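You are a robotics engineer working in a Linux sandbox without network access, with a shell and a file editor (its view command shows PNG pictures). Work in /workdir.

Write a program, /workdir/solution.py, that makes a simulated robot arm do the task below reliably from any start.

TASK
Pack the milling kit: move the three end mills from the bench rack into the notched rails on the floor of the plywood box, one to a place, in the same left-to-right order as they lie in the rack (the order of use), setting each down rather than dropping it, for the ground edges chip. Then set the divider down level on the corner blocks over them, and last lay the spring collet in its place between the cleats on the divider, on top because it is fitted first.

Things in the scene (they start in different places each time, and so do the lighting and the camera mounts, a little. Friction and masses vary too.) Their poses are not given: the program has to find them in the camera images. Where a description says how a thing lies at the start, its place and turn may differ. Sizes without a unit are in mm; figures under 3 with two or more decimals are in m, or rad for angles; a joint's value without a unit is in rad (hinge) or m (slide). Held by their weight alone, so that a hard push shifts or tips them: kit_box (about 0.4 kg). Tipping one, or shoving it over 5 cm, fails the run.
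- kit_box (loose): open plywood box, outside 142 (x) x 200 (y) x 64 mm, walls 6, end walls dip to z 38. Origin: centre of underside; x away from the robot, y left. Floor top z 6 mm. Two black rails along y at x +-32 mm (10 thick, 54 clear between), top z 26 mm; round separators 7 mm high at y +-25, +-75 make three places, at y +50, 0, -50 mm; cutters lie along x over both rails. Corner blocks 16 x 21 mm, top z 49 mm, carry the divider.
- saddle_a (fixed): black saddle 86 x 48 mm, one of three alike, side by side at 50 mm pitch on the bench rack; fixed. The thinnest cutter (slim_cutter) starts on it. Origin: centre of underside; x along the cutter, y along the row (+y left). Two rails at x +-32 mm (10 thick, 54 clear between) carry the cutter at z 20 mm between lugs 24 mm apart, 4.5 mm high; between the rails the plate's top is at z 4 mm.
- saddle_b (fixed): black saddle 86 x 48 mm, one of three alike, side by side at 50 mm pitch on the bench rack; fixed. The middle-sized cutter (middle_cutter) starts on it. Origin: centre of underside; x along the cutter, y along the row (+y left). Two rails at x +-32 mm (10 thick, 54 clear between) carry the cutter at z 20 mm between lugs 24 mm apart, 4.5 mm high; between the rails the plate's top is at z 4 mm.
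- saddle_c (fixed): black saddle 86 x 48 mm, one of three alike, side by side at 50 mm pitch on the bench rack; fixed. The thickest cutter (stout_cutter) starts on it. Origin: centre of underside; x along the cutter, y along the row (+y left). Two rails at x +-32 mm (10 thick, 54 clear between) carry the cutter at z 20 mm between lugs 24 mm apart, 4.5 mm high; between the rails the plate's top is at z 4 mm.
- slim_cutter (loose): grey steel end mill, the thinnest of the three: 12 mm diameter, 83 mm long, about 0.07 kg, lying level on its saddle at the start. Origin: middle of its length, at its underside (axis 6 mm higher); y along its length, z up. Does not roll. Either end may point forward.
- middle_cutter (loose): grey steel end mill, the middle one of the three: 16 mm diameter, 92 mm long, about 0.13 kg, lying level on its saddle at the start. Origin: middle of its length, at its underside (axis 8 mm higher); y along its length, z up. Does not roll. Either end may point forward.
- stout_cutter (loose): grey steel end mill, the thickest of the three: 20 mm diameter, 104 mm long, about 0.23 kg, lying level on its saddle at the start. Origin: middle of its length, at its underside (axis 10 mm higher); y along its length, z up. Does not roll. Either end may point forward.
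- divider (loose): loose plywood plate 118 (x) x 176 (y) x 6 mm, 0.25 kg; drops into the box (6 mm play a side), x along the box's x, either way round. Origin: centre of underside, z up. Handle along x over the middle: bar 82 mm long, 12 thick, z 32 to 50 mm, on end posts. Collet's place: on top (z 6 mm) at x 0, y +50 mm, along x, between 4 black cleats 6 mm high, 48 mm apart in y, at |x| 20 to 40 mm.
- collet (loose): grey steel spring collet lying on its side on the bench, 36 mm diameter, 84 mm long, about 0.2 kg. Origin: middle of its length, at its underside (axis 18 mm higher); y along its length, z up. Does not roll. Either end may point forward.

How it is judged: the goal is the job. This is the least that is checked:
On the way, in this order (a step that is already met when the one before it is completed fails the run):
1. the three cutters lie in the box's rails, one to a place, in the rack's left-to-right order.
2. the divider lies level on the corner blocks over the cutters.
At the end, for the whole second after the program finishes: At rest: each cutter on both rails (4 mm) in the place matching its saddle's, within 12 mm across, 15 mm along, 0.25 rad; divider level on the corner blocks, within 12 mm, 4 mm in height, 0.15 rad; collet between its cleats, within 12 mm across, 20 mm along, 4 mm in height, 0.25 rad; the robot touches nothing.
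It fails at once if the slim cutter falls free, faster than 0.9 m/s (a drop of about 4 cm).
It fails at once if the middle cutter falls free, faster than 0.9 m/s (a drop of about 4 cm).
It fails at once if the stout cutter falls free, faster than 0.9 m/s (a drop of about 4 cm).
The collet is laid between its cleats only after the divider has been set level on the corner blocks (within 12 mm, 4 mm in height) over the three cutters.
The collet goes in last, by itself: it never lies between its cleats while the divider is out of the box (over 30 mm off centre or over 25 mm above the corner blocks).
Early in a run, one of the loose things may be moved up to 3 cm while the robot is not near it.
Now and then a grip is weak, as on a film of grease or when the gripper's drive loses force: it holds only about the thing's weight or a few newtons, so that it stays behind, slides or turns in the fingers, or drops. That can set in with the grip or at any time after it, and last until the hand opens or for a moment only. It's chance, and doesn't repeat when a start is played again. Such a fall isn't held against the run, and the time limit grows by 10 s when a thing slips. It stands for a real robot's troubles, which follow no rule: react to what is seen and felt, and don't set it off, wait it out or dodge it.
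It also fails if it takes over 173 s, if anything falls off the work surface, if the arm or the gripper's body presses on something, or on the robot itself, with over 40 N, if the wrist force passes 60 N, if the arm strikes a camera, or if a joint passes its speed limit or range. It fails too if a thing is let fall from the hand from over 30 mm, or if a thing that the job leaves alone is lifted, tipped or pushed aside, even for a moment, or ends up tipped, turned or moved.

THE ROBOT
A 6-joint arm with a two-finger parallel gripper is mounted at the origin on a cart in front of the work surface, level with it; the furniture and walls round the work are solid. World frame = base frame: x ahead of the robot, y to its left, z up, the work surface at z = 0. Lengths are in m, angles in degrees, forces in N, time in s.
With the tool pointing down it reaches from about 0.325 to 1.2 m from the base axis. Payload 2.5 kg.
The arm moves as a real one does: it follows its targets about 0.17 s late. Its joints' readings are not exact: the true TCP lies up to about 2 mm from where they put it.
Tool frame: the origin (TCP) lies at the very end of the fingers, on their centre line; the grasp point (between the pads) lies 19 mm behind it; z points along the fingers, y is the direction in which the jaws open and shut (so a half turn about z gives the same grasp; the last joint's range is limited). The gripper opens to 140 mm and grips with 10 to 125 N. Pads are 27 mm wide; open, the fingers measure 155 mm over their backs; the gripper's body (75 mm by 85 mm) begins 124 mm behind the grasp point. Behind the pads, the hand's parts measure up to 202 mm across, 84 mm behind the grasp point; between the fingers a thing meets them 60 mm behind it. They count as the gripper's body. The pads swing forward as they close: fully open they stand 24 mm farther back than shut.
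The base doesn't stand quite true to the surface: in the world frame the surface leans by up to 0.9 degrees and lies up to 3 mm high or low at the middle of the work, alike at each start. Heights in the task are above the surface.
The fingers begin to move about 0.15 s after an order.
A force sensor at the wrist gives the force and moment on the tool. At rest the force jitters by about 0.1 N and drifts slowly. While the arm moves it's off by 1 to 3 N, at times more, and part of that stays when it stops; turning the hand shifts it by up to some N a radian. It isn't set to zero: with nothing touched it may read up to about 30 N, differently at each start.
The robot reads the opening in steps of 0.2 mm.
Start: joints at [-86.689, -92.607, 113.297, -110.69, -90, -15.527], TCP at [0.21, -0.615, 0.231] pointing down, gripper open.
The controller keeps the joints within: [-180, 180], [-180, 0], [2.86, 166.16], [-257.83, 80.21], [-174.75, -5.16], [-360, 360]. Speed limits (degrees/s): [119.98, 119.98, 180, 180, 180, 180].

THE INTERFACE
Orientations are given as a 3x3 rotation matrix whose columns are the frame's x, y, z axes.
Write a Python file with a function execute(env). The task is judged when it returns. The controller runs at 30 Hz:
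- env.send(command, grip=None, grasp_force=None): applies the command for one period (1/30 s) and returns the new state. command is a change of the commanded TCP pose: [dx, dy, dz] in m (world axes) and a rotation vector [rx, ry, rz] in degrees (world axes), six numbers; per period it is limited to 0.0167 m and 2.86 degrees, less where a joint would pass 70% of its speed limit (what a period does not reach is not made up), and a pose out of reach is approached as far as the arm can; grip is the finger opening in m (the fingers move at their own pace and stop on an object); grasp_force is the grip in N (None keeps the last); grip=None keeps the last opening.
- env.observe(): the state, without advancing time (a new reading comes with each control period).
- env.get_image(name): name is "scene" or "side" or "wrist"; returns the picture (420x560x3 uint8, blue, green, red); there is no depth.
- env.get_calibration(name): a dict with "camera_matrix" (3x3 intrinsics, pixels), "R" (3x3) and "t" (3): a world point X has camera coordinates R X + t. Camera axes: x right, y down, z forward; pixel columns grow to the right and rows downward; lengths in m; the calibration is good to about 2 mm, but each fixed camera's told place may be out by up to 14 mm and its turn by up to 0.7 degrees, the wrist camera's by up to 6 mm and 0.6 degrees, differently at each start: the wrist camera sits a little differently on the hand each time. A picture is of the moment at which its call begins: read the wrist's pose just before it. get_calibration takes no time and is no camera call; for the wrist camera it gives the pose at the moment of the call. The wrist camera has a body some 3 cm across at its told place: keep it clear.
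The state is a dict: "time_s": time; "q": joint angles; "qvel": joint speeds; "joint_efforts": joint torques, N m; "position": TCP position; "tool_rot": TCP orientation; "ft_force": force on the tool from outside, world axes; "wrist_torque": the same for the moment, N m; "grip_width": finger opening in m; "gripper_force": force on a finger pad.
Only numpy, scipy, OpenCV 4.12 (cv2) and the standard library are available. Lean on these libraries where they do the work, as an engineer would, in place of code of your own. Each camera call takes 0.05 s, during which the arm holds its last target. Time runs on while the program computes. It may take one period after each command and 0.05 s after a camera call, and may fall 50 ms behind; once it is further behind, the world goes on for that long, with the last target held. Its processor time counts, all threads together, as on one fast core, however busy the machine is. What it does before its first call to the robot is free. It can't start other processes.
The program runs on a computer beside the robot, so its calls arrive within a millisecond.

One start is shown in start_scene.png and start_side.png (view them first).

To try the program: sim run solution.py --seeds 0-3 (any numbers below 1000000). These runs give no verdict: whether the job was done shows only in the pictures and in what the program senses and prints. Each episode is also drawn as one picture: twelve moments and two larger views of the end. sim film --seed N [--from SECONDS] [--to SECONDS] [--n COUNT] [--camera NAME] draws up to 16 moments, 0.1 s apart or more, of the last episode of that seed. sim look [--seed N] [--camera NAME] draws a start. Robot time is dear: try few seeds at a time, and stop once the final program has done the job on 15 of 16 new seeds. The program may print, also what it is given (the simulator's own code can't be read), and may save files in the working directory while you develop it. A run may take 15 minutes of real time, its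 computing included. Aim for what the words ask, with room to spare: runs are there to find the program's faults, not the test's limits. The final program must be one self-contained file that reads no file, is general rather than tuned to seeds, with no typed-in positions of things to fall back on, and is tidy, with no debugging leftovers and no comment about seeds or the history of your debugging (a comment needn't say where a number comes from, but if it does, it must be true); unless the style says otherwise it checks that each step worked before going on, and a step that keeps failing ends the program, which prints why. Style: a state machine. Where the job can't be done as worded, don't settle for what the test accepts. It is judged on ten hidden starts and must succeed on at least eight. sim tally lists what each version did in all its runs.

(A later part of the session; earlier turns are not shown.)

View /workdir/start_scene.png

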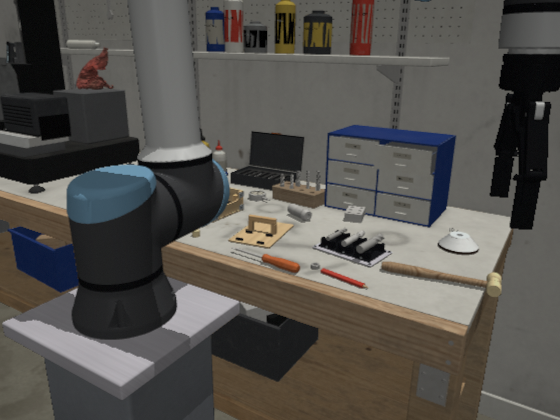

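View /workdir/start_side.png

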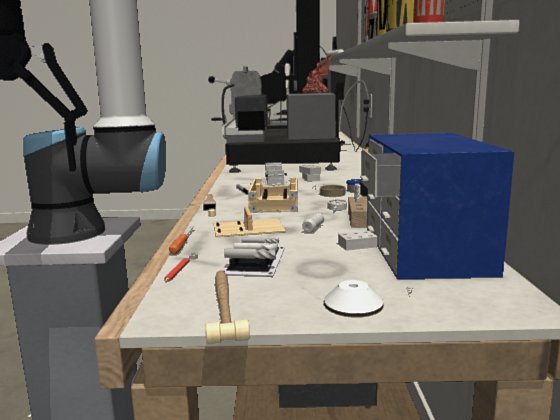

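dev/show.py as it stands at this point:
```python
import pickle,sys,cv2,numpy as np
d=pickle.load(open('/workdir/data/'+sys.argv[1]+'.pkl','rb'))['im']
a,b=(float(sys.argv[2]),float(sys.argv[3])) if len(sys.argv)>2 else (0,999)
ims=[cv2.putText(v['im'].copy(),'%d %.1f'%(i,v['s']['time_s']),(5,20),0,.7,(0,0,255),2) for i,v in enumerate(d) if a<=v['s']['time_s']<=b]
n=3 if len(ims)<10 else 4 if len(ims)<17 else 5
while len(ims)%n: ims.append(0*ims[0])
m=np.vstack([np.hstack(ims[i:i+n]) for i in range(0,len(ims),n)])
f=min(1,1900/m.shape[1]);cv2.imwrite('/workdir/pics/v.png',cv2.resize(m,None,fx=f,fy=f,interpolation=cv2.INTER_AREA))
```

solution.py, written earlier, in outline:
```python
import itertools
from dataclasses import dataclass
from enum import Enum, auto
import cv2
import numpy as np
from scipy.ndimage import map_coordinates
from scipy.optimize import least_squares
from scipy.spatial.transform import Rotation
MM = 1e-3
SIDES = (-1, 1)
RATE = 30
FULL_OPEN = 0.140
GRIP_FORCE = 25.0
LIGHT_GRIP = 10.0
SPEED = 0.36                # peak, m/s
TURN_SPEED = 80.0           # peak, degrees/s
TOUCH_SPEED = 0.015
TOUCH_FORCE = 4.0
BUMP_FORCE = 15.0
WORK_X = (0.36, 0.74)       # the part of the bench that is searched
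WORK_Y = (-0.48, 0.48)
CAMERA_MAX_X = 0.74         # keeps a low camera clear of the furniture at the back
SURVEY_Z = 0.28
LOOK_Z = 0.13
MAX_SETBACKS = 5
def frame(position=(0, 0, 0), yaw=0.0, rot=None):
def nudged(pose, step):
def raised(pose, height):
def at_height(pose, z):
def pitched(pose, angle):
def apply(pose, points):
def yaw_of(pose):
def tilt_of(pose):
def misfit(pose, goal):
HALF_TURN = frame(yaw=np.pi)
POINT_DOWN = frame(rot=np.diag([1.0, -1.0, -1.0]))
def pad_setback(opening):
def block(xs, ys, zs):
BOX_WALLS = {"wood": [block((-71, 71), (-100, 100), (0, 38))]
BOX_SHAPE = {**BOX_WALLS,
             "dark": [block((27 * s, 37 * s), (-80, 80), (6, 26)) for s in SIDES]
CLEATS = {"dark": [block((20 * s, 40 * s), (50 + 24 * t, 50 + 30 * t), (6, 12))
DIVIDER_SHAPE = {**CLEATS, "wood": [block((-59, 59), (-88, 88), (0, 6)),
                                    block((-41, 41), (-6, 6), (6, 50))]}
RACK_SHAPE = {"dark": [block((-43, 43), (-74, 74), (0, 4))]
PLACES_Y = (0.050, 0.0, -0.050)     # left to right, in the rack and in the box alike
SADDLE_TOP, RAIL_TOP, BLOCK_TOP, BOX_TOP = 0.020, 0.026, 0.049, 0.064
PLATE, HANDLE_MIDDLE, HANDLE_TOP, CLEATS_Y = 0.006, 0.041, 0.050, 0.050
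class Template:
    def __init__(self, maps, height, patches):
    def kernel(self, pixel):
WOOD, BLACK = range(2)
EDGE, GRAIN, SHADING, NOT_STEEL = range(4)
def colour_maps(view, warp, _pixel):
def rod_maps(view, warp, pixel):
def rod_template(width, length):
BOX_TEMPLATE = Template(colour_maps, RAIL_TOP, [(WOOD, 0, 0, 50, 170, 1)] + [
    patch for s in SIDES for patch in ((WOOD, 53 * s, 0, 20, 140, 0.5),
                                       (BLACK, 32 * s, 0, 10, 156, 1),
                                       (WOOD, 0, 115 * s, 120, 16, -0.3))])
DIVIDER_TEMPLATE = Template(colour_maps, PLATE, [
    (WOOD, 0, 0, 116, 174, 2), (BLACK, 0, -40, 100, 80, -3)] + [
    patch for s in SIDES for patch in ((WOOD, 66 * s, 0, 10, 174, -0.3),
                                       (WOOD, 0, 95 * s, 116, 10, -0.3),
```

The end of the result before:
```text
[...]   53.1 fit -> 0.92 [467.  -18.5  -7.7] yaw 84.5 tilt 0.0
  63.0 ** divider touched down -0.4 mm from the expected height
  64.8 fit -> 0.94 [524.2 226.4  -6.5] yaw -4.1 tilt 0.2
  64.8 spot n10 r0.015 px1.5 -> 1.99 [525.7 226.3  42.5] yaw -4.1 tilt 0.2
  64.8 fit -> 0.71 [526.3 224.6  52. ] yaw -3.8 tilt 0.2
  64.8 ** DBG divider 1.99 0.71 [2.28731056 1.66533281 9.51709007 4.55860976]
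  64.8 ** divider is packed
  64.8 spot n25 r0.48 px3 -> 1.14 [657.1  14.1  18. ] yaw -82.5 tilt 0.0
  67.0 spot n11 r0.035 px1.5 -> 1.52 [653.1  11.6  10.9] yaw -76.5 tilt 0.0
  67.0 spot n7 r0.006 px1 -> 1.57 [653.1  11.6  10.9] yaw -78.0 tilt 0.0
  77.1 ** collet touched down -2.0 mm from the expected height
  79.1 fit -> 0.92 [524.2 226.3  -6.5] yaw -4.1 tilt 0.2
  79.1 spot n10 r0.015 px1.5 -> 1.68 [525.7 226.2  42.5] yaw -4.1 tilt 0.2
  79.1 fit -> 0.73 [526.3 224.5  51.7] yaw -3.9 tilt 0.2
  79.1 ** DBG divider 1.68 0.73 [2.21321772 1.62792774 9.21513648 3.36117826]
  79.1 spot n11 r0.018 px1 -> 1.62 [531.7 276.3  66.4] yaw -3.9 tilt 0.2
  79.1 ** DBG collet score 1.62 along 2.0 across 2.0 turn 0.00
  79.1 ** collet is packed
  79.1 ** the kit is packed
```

```bash
cd /workdir; python3 dev/show.py r20931_0; python3 -c "import matplotlib; print(matplotlib.__version__)"; python3 - <<'E'
import pickle,numpy as np
np.set_printoptions(precision=3,suppress=True,linewidth=170,threshold=99999)
tr=pickle.load(open('data/r20931_0.pkl','rb'))['tr']
for a,b,st in((11,14,3),(17.3,19.2,4),(19.2,20.3,1),(62.5,63.4,1)):
    m=tr[(tr[:,0]>a)&(tr[:,0]<b)][::st];print(np.c_[m[:,0],m[:,3]*1e3,m[:,4:10],m[:,10]*1e3,m[:,11],m[:,14]*1e3]);print()
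E
```

View /workdir/pics/v.png

```text
[[11.033 66.666 -5.094  4.535 -3.751 -0.002  0.024  0.056 38.014  0.    -3.863]
 [11.133 56.373 -5.424  4.012 -4.512 -0.02   0.037  0.057 38.014  0.    -3.718]
 [11.233 45.325 -5.501  3.568 -4.427 -0.004  0.027  0.057 38.014  0.    -3.155]
 [11.333 34.748 -5.219  4.386 -4.546 -0.007  0.019  0.05  38.014  0.    -2.239]
 [11.433 25.852 -6.391  3.787 -4.749 -0.02   0.022  0.048 38.014  0.    -1.071]
 [11.533 19.732 -5.494  3.939 -5.346 -0.021  0.031  0.05  38.014  0.     0.   ]
 [11.633 16.649 -5.051  4.108 -4.527 -0.015  0.026  0.041 38.014  0.     0.   ]
 [11.733 15.604 -5.127  3.879 -4.533 -0.01   0.031  0.046 38.014  0.     0.   ]
 [11.833 15.287 -5.13   3.924 -4.027 -0.007  0.022  0.052 38.014  0.    -0.857]
 [11.933 14.249 -5.476  4.023 -4.275 -0.005  0.036  0.051 38.014  0.    -0.857]
 [12.033 12.25  -5.417  4.227 -3.899 -0.023  0.026  0.052 38.014  0.    -0.   ]
 [12.133 10.35  -5.213  4.149 -4.255 -0.009  0.025  0.049 38.014  0.    -0.   ]
 [12.233  9.507 -5.342  3.87  -4.4   -0.019  0.02   0.047 38.014  0.     0.   ]
 [12.333  9.268 -5.275  3.745 -4.411 -0.01   0.025  0.044 38.014  0.     0.   ]
 [12.433  9.215 -5.291  3.938 -4.37  -0.011  0.03   0.048 19.923  0.     0.   ]
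 [12.533  9.315 -5.497  3.801 -2.282 -0.034  0.05   0.052 15.114 25.654  0.   ]
 [12.633  9.313 -5.399  3.915 -2.151 -0.006  0.088  0.049 15.114 25.665  0.256]
 [12.733  9.444 -5.352  3.862 -6.248 -0.001  0.028  0.054 15.114 25.302  1.553]
 [12.833 11.343 -5.284  4.068 -6.097  0.001  0.026  0.049 15.114 25.302  1.941]
 [12.933 15.53  -5.669  3.675 -5.666 -0.014  0.031  0.057 15.114 25.305  1.192]
 [13.033 20.088 -5.318  3.203 -5.252 -0.022  0.017  0.057 15.114 25.308  0.552]
 [13.133 23.334 -5.732  3.669 -5.934 -0.016  0.022  0.054 15.114 25.303  3.603]
 [13.233 28.772 -6.147  3.874 -6.332 -0.01   0.023  0.053 15.114 25.297  5.575]
 [13.333 39.806 -5.006  4.25  -6.581 -0.018  0.019  0.046 15.114 25.298  5.877]
 [13.433 55.025 -4.473  4.017 -6.22  -0.017  0.014  0.057 15.114 25.304  4.419]
 [13.533 70.472 -5.652  3.011 -4.501 -0.019  0.022  0.052 15.114 25.311  1.636]
 [13.633 81.698 -5.591  3.513 -4.57  -0.029  0.021  0.057 15.114 25.316  0.048]
 [13.733 86.73  -5.342  3.519 -5.027 -0.112  0.02   0.051 15.114 25.313  0.142]
 [13.833 88.503 -5.681  3.051 -5.434 -0.154  0.005  0.052 15.114 25.311  0.232]
 [13.933 89.459 -5.477  3.212 -5.601 -0.154  0.01   0.061 15.114 25.31   0.316]]

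[[17.333 64.439 -5.076  3.219 -4.869 -0.013  0.038  0.059 15.114 25.301 -3.658]
 [17.467 49.743 -5.784  3.184 -5.846 -0.015  0.031  0.059 15.114 25.299 -2.3  ]
 [17.6   37.981 -4.937  4.292 -6.132 -0.016  0.021  0.065 15.114 25.298 -0.272]
 [17.733 32.165 -5.219  3.528 -5.974 -0.02   0.037  0.053 15.114 25.298  0.   ]
 [17.867 30.756 -5.289  3.722 -5.495 -0.015  0.026  0.049 15.114 25.3    0.   ]
 [18.    30.241 -5.364  3.766 -5.548 -0.026  0.029  0.056 15.114 25.301 -0.5  ]
 [18.133 28.733 -5.422  3.793 -5.723 -0.025  0.027  0.058 15.114 25.301 -0.5  ]
 [18.267 26.884 -5.285  3.879 -5.741 -0.017  0.03   0.056 15.114 25.3   -0.5  ]
 [18.4   24.885 -5.297  3.819 -5.655 -0.017  0.031  0.056 15.114 25.3   -0.5  ]
 [18.533 22.871 -5.205  3.736 -5.669 -0.02   0.029  0.056 15.114 25.3   -0.5  ]
 [18.667 20.866 -5.31   4.017 -5.745 -0.013  0.037  0.06  15.114 25.301 -0.5  ]
 [18.8   18.872 -5.345  3.965 -5.722 -0.016  0.028  0.057 15.114 25.3   -0.5  ]
 [18.933 16.872 -5.353  3.762 -5.432 -0.015  0.039  0.051 15.114 25.301 -0.5  ]
 [19.067 14.855 -5.243  3.923 -5.697 -0.012  0.034  0.054 15.114 25.3   -0.5  ]]

[[ 19.233  12.387  -5.181   3.876  -5.551  -0.012   0.038   0.052  15.114  25.301  -0.5  ]
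 [ 19.267  11.882  -5.376   3.866  -5.508  -0.016   0.035   0.055  15.114  25.301  -0.5  ]
 [ 19.3    11.381  -4.906   4.235  -5.343  -0.011   0.027   0.055  15.114  25.301  -0.5  ]
 [ 19.333  10.879  -5.205   4.139  -5.622  -0.009   0.034   0.062  15.114  25.3    -0.5  ]
 [ 19.367  10.368  -5.41    3.782  -5.674  -0.013   0.037   0.056  15.114  25.301  -0.5  ]
 [ 19.4     9.87   -5.659   4.031  -5.21   -0.008   0.04    0.054  15.114  25.37   -0.5  ]
 [ 19.433   9.575  -8.836   3.784  12.274  -0.187   1.366   0.048  15.114  27.174  -0.5  ]
 [ 19.467   9.532 -10.551   3.456  19.848  -0.267   1.929   0.047  15.114  27.985   2.52 ]
 [ 19.5     9.526 -10.451   3.468  21.963  -0.238   2.053   0.051  15.114  28.242   0.   ]
 [ 19.533   9.574  -8.096   3.676  13.372  -0.113   1.218   0.055  15.114  27.326   0.   ]
 [ 19.567   9.665  -3.957   4.467   3.413   0.151  -0.191   0.057  15.114  26.293   0.   ]
 [ 19.6     9.7    -4.138   4.208   1.784   0.08   -0.142   0.062  15.114  26.122   0.   ]
 [ 19.633   9.743  -4.173   4.097   0.806   0.054  -0.139   0.041  15.114  26.015   0.   ]
 [ 19.667   9.794  -4.327   4.054  -0.076   0.042  -0.116   0.052  15.114  25.92    0.   ]
 [ 19.7     9.776  -4.396   4.04   -0.651   0.038  -0.091   0.066  15.114  25.86    0.   ]
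 [ 19.733   9.771  -4.472   3.902  -1.057   0.026  -0.094   0.054  15.114  25.822   0.   ]
 [ 19.767   9.803  -4.46    4.073  -1.123   0.027  -0.076   0.051  15.114  25.798   0.   ]
 [ 19.8     9.779  -4.511   3.935  -1.394   0.022  -0.075   0.051  15.114  25.782   0.   ]
 [ 19.833   9.801  -4.61    3.981  -1.427   0.038  -0.069   0.057  15.114  25.771   0.   ]
 [ 19.867   9.786  -5.284   3.79   -4.36   -0.027   0.018   0.041  17.404   0.      0.   ]
 [ 19.9     9.673  -5.369   3.633  -4.508  -0.017   0.043   0.05   24.961   0.      0.   ]
 [ 19.933   9.602  -5.409   3.854  -4.418  -0.016   0.059   0.051  28.625   0.      0.   ]
 [ 19.967   9.579  -5.314   3.844  -4.53   -0.017   0.042   0.047  29.083   0.      0.   ]
 [ 20.      9.538  -5.383   3.872  -4.422  -0.011   0.043   0.064  29.083   0.      0.   ]
 [ 20.033   9.558  -5.275   3.771  -4.483  -0.029   0.047   0.048  29.083   0.      0.   ]
 [ 20.067   9.516  -5.317   3.77   -4.385  -0.02    0.039   0.059  29.083   0.      0.   ]
 [ 20.1     9.569  -5.278   3.854  -4.36   -0.016   0.048   0.059  29.083   0.      0.   ]
 [ 20.133   9.571  -5.173   3.805  -4.381  -0.012   0.039   0.057  29.083   0.      0.559]
 [ 20.167   9.555  -5.244   3.867  -4.566  -0.009   0.039   0.059  29.083   0.      1.655]
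 [ 20.2     9.666  -5.023   3.84   -4.596  -0.022   0.032   0.059  29.083   0.      2.688]
 [ 20.233  10.085  -5.109   3.979  -4.772  -0.011   0.035   0.049  29.083   0.      3.618]
 [ 20.267  10.922  -5.284   4.102  -4.854  -0.022   0.038   0.059  29.083   0.      4.408]]

[[ 62.517  67.938  -5.661   4.055  -7.181  -0.014   0.034   0.064  10.992  25.361  -0.494]
 [ 62.55   67.45   -5.528   4.297  -7.204  -0.008   0.041   0.056  10.992  25.36   -0.494]
 [ 62.583  66.942  -5.621   4.47   -7.123  -0.013   0.029   0.059  10.992  25.361  -0.494]
 [ 62.617  66.429  -5.459   4.283  -6.904  -0.012   0.031   0.057  10.992  25.361  -0.494]
 [ 62.65   65.974  -5.235   4.318  -7.264  -0.012   0.022   0.056  10.992  25.36   -0.494]
 [ 62.683  65.449  -4.865   4.257  -7.029  -0.004   0.025   0.049  10.992  25.36   -0.494]
 [ 62.717  64.97   -5.522   3.917  -6.034  -0.005   0.035   0.057  10.992  25.452  -0.494]
 [ 62.75   64.545  -5.906   3.645  -4.498   0.021   0.069   0.074  10.992  25.629  -0.494]
 [ 62.783  64.104  -6.046   2.939  -2.485  -0.012   0.101   0.077  10.992  25.847  -0.494]
 [ 62.817  63.739 -10.649   2.08    9.545  -0.424   1.623   0.076  10.992  27.348   2.296]
 [ 62.85   63.683 -10.059   3.202  11.913  -0.034   1.54    0.063  10.992  27.522   0.   ]
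 [ 62.883  63.798  -7.164   3.203   3.606  -0.005   0.557   0.068  10.992  26.629   0.   ]
 [ 62.917  63.81   -4.53    3.825  -2.89    0.258  -0.339   0.064  10.992  25.905   0.   ]
 [ 62.95   63.872  -4.837   4.169  -3.685   0.321  -0.28    0.03   10.992  25.801   0.   ]
 [ 62.983  63.896  -4.787   4.326  -3.975   0.343  -0.302   0.009  10.992  25.749   0.   ]
 [ 63.017  63.981  -4.955   4.24   -4.249   0.325  -0.282   0.012  10.992  25.705   0.   ]
 [ 63.05   64.005  -4.878   4.136  -4.466   0.305  -0.272   0.022  10.992  25.677   0.   ]
 [ 63.083  64.044  -4.934   4.067  -4.636   0.288  -0.264   0.028  10.992  25.658   0.   ]
 [ 63.117  64.068  -4.903   4.091  -4.664   0.276  -0.273   0.031  10.992  25.645   0.   ]
 [ 63.15   64.089  -4.917   4.133  -4.773   0.267  -0.263   0.028  10.992  25.639   0.   ]
 [ 63.183  64.08   -4.795   4.135  -4.747   0.266  -0.276   0.027  10.992  25.634   0.   ]
 [ 63.217  64.088  -5.505   4.042  -4.417   0.024   0.03    0.055  13.511   0.      0.   ]
 [ 63.25   64.085  -5.533   3.902  -4.48   -0.014   0.055   0.058  21.068   0.      0.   ]
 [ 63.283  64.078  -5.439   3.858  -4.508  -0.011   0.043   0.059  24.503   0.      0.   ]
 [ 63.317  64.041  -5.337   4.06   -4.498  -0.009   0.05    0.062  24.961   0.      0.   ]
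 [ 63.35   64.071  -5.386   3.962  -4.375  -0.009   0.053   0.053  24.961   0.      0.   ]
 [ 63.383  64.075  -5.402   3.863  -4.51   -0.004   0.04    0.052  24.961   0.      0.   ]]

Traceback (most recent call last):
  File "<string>", line 1, in <module>
    import matplotlib; print(matplotlib.__version__)
    ^^^^^^^^^^^^^^^^^
ModuleNotFoundError: No module named 'matplotlib'
```

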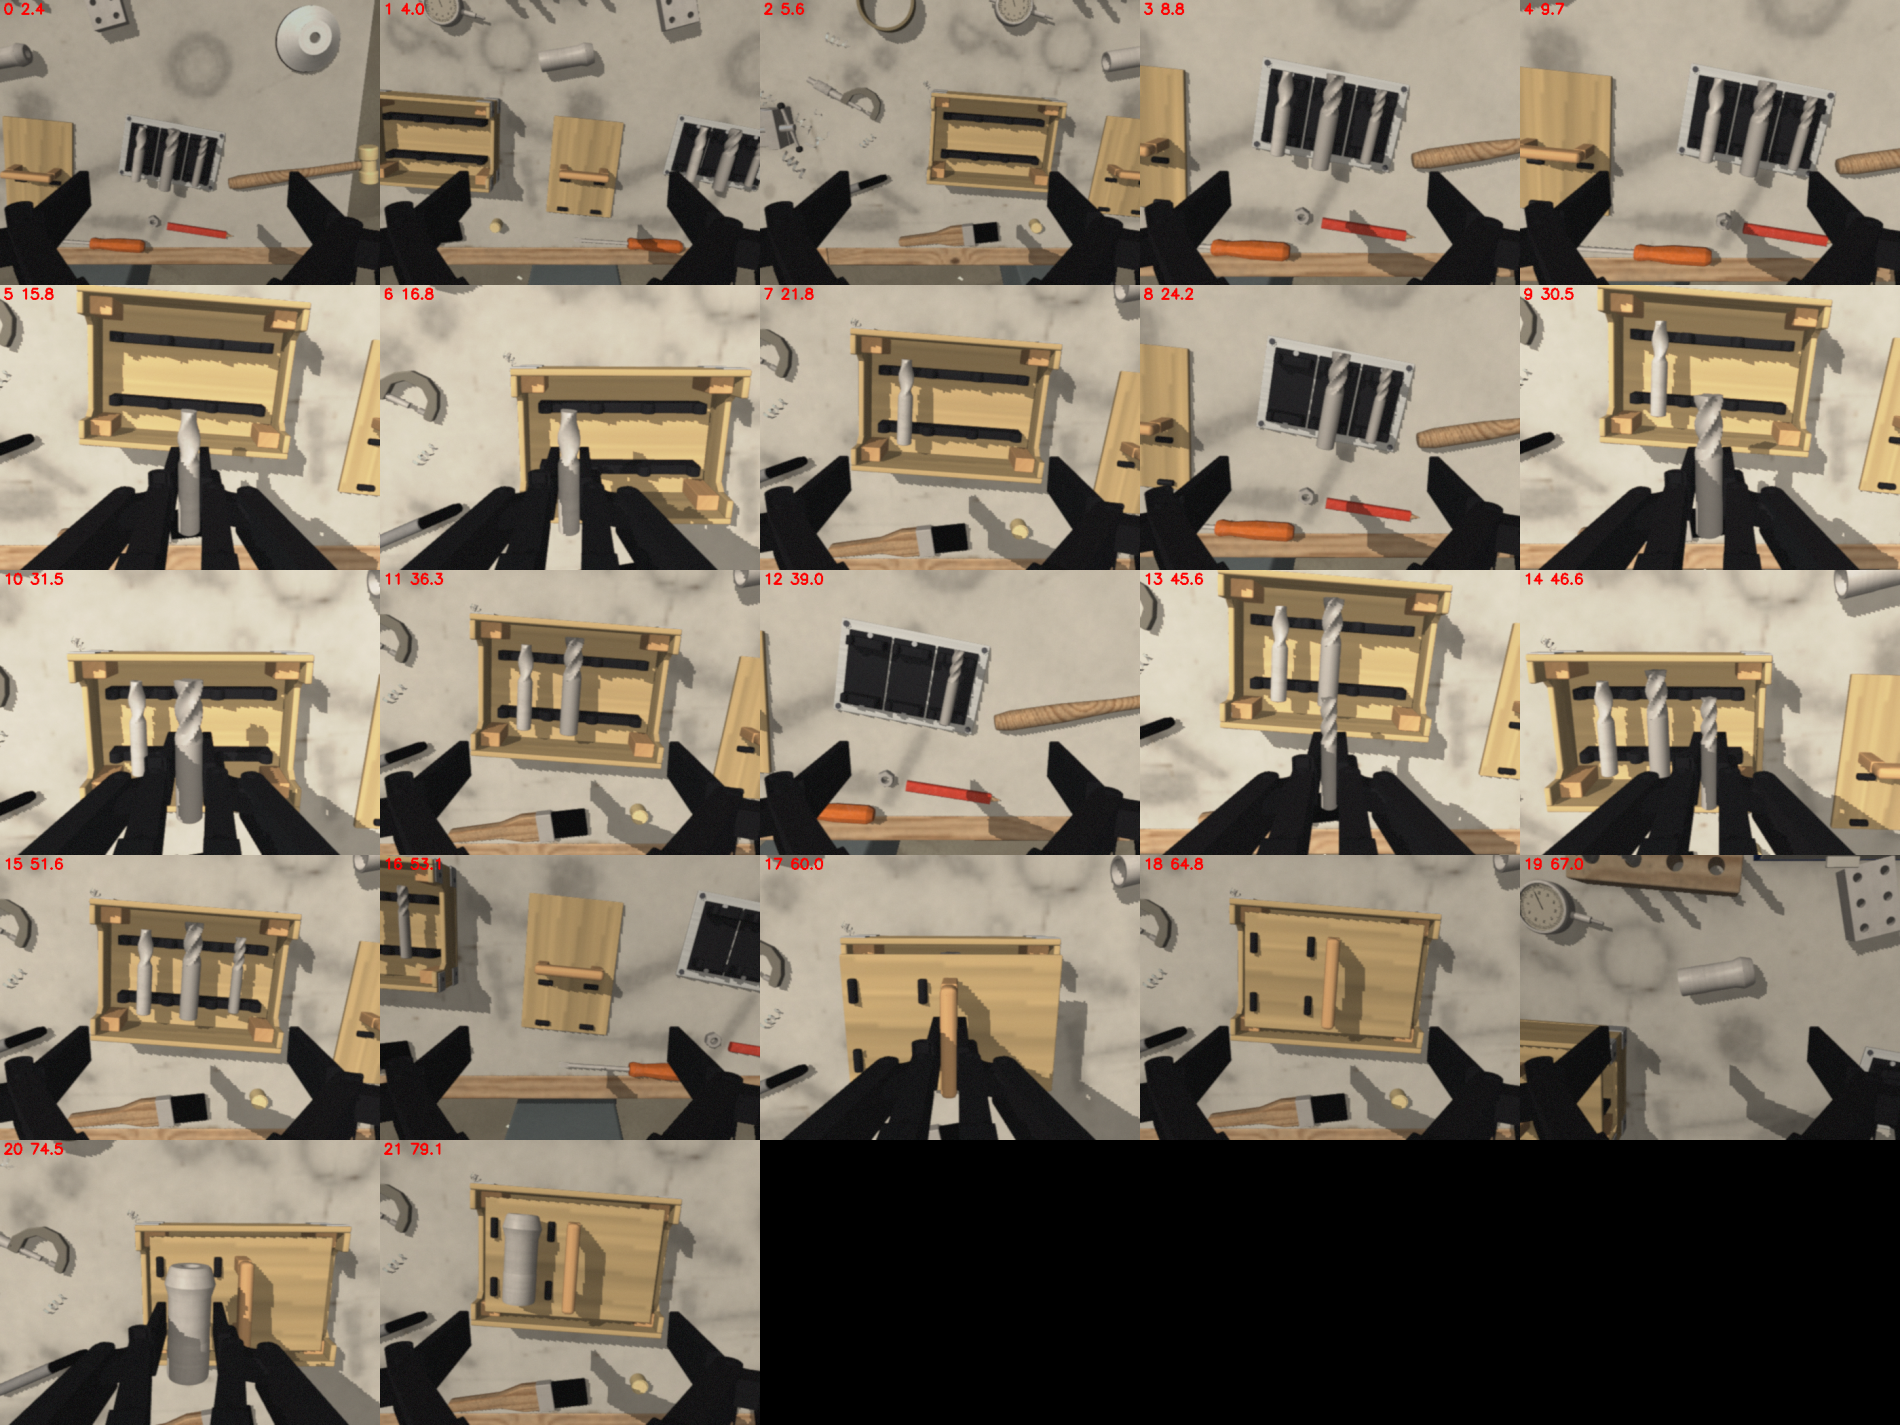

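```bash
cd /workdir; cat > dev/off.py <<'E'
import sys,pickle;sys.path.insert(0,'/workdir')
from solution import *
np.set_printoptions(precision=2,suppress=True,linewidth=170)
def load(k):
    d=pickle.load(open(f'/workdir/data/{k}.pkl','rb'))
    d['V']=[View(r['im'],np.array(r['c']['camera_matrix']),frame(r['s']['position'],rot=r['s']['tool_rot']),d['mount'],r['s']['grip_width']) for r in d['im']]
    return d
E
cat > dev/cl.py <<'E'
from off import *
d=load('r20931_0');V=d['V']
print('collet width',d['im'][20]['s']['grip_width'],[d['im'][i]['s']['grip_width'] for i in (5,9,13,17)])
s,T=fit_outline([V[16]],{'wood':DIVIDER_SHAPE['wood']},frame((.467,-.0185,-.007),np.radians(84.5)));print(s,T[:3,3]*1e3)
def rect(v,T,z,x,y):
    px=.00015;A=T@np.array([[px,0,x-.06],[0,px,y-.05],[0,0,z],[0,0,1]])
    im=cv2.warpPerspective(d['im'][v]['im'],V[v].projection@A,(800,667),flags=cv2.INTER_CUBIC|cv2.WARP_INVERSE_MAP)
    for a in (-40,-20,20,40): cv2.line(im,(int((a+60)/.15),0),(int((a+60)/.15),667),(0,0,255),1)
    for a in (-30,-24,24,30): cv2.line(im,(0,int((a+50)/.15)),(800,int((a+50)/.15)),(0,0,255),1)
    return im
_,T2=fit_outline([V[18]],CLEATS,raised(d['box'],.049),1e-5);print(T2[:3,3]*1e3)
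cv2.imwrite('/workdir/pics/v.png',np.hstack([rect(16,T,.012,0,.05),rect(18,T2,.012,0,.05)]))
for th,x0,x1 in itertools.product((5,6,8),(20,),(40,)):
    C={"dark": [block((x0 * s, x1 * s), (50 + 24 * t, 50 + (24+th) * t), (6, 12)) for s in SIDES for t in SIDES]}
    for v,G in ((16,T),(18,T2),(21,T2)):
        s,P=fit_outline([V[v]],C,G,.02,reaches=(5,3,2.5));print(th,v,round(s,2),(P-G)[:3,3]*1e3)
E
cd dev; python3 cl.py
```

View /workdir/pics/v.png

```text
collet width 0.035953 [0.015114, 0.019007, 0.010992, 0.010992]
1.0 [466.98 -18.45  -7.86]
[525.45 225.39  42.48]
5 16 0.83 [ 4.83 -0.6  20.96]
5 18 0.68 [ 1.73 -1.48 15.05]
5 21 0.66 [ 1.88 -1.59 15.17]
6 16 0.86 [ 2.5  -0.49 11.88]
6 18 0.74 [ 0.92 -0.92 10.28]
6 21 0.82 [ 1.08 -1.04 10.48]
8 16 0.41 [-3.08  0.22 -8.74]
8 18 0.5 [-0.93  0.76 -4.02]
8 21 0.5 [-1.08  0.76 -4.37]
```

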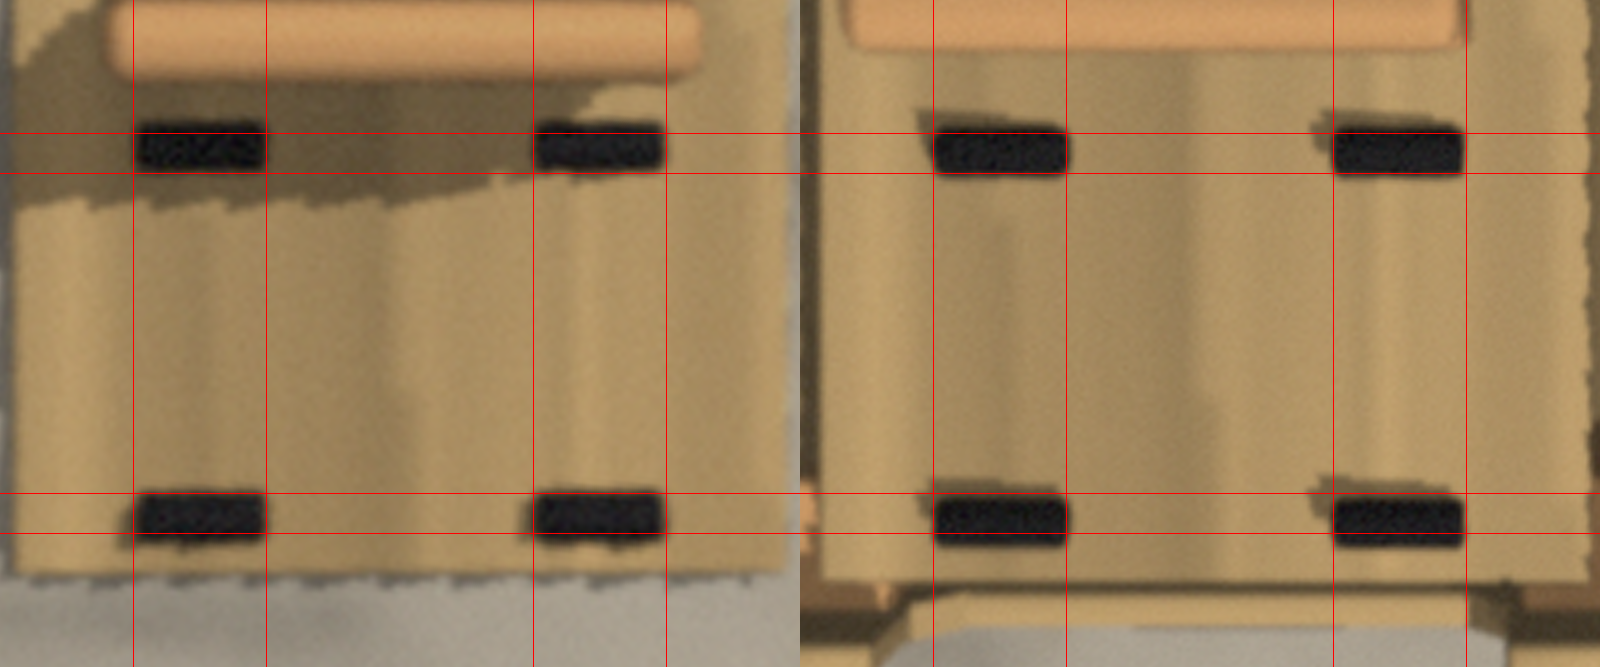

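```bash
cd /workdir; cat > dev/cl.py <<'E'
from off import *
d=load('r20931_0');V=d['V']
s,T=fit_outline([V[16]],{'wood':DIVIDER_SHAPE['wood']},frame((.467,-.0185,-.007),np.radians(84.5)));print(s,T[:3,3]*1e3)
C={"dark": [block((20 * s, 40 * s), (50 + 24 * t, 50 + (24+8) * t), (6, 12)) for s in SIDES for t in SIDES]}
T2=raised(d['box'],.049)@frame((.001,0,0))
for nm,f in (('log',lambda g:-np.log(g+.05)),('sqrt',lambda g:-2*np.sqrt(g)),('lin',lambda g:-2*g),('tanh',lambda g:-2*np.tanh(g/.7))):
    for v in V: v.channels['dark']=f(v.channels['grey'])
    print(nm)
    for v,G in ((16,T),(18,T2),(21,T2)):
        s,P=fit_outline([V[v]],C,G,.02,reaches=(5,3,2.5));print(v,round(s,2),(P-G)[:3,3]*1e3)
    for v in (3,4,8,12):
        s,P=fit_outline([V[v]],RACK_SHAPE,d['rack'],.02);print('rack',round(s,2),P[:3,3]*1e3)
    for v in (5,7):
      for k in BOX_SHAPE:
        s,P=fit_outline([V[v]],{k:BOX_SHAPE[k]},d['box'],.02);print('box',k,round(s,2),P[:3,3]*1e3)
E
cd dev; python3 cl.py
```

```text
1.0 [466.98 -18.45  -7.86]
log
16 0.41 [-3.08  0.22 -8.74]
18 0.5 [-0.7  -0.06 -4.  ]
21 0.5 [-0.84 -0.04 -4.37]
rack 0.8 [ 492.94 -251.11   -3.55]
rack 0.79 [ 493.25 -251.53   -3.56]
rack 0.82 [ 493.1  -251.12   -3.69]
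rack 0.9 [ 492.64 -250.51   -4.83]
box wood 0.89 [524.34 226.67  -6.1 ]
box dark 0.78 [524.58 227.15  -6.35]
box wood 0.94 [524.21 226.27  -6.58]
box dark 0.75 [524.47 226.48  -5.9 ]
sqrt
16 0.6 [-1.52  0.25  0.11]
18 0.59 [-0.62  0.1  -3.53]
21 0.62 [-0.63  0.06 -3.91]
rack 0.83 [ 493.16 -251.18   -2.32]
rack 0.78 [ 493.42 -251.38   -2.3 ]
rack 0.84 [ 493.3  -251.15   -2.18]
rack 0.88 [ 492.8  -250.67   -3.45]
box wood 0.89 [524.34 226.67  -6.1 ]
box dark 0.97 [524.54 226.85  -4.88]
box wood 0.94 [524.21 226.27  -6.58]
box dark 0.91 [524.53 226.39  -4.36]
lin
16 0.65 [-1.25  0.04 -0.18]
18 0.68 [-0.32  0.15 -2.48]
21 0.71 [-0.33 -0.08 -2.29]
rack 0.85 [ 493.43 -251.29   -0.45]
rack 0.79 [ 493.74 -251.2    -0.2 ]
rack 0.88 [ 493.47 -251.19   -0.46]
rack 0.9 [ 492.98 -250.92   -1.72]
box wood 0.89 [524.34 226.67  -6.1 ]
box dark 0.98 [524.55 226.72  -4.07]
box wood 0.94 [524.21 226.27  -6.58]
box dark 0.92 [524.58 226.33  -3.77]
tanh
16 0.62 [-1.26  0.5   1.24]
18 0.65 [-1.    0.61 -5.51]
21 0.63 [-0.88  0.14 -4.53]
rack 0.82 [ 492.97 -251.22   -2.86]
rack 0.77 [ 493.23 -251.51   -2.9 ]
rack 0.83 [ 493.07 -251.15   -2.91]
rack 0.89 [ 492.64 -250.65   -3.97]
box wood 0.89 [524.34 226.67  -6.1 ]
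box dark 0.96 [524.56 226.93  -5.12]
box wood 0.94 [524.21 226.27  -6.58]
box dark 0.92 [524.55 226.35  -4.12]
```

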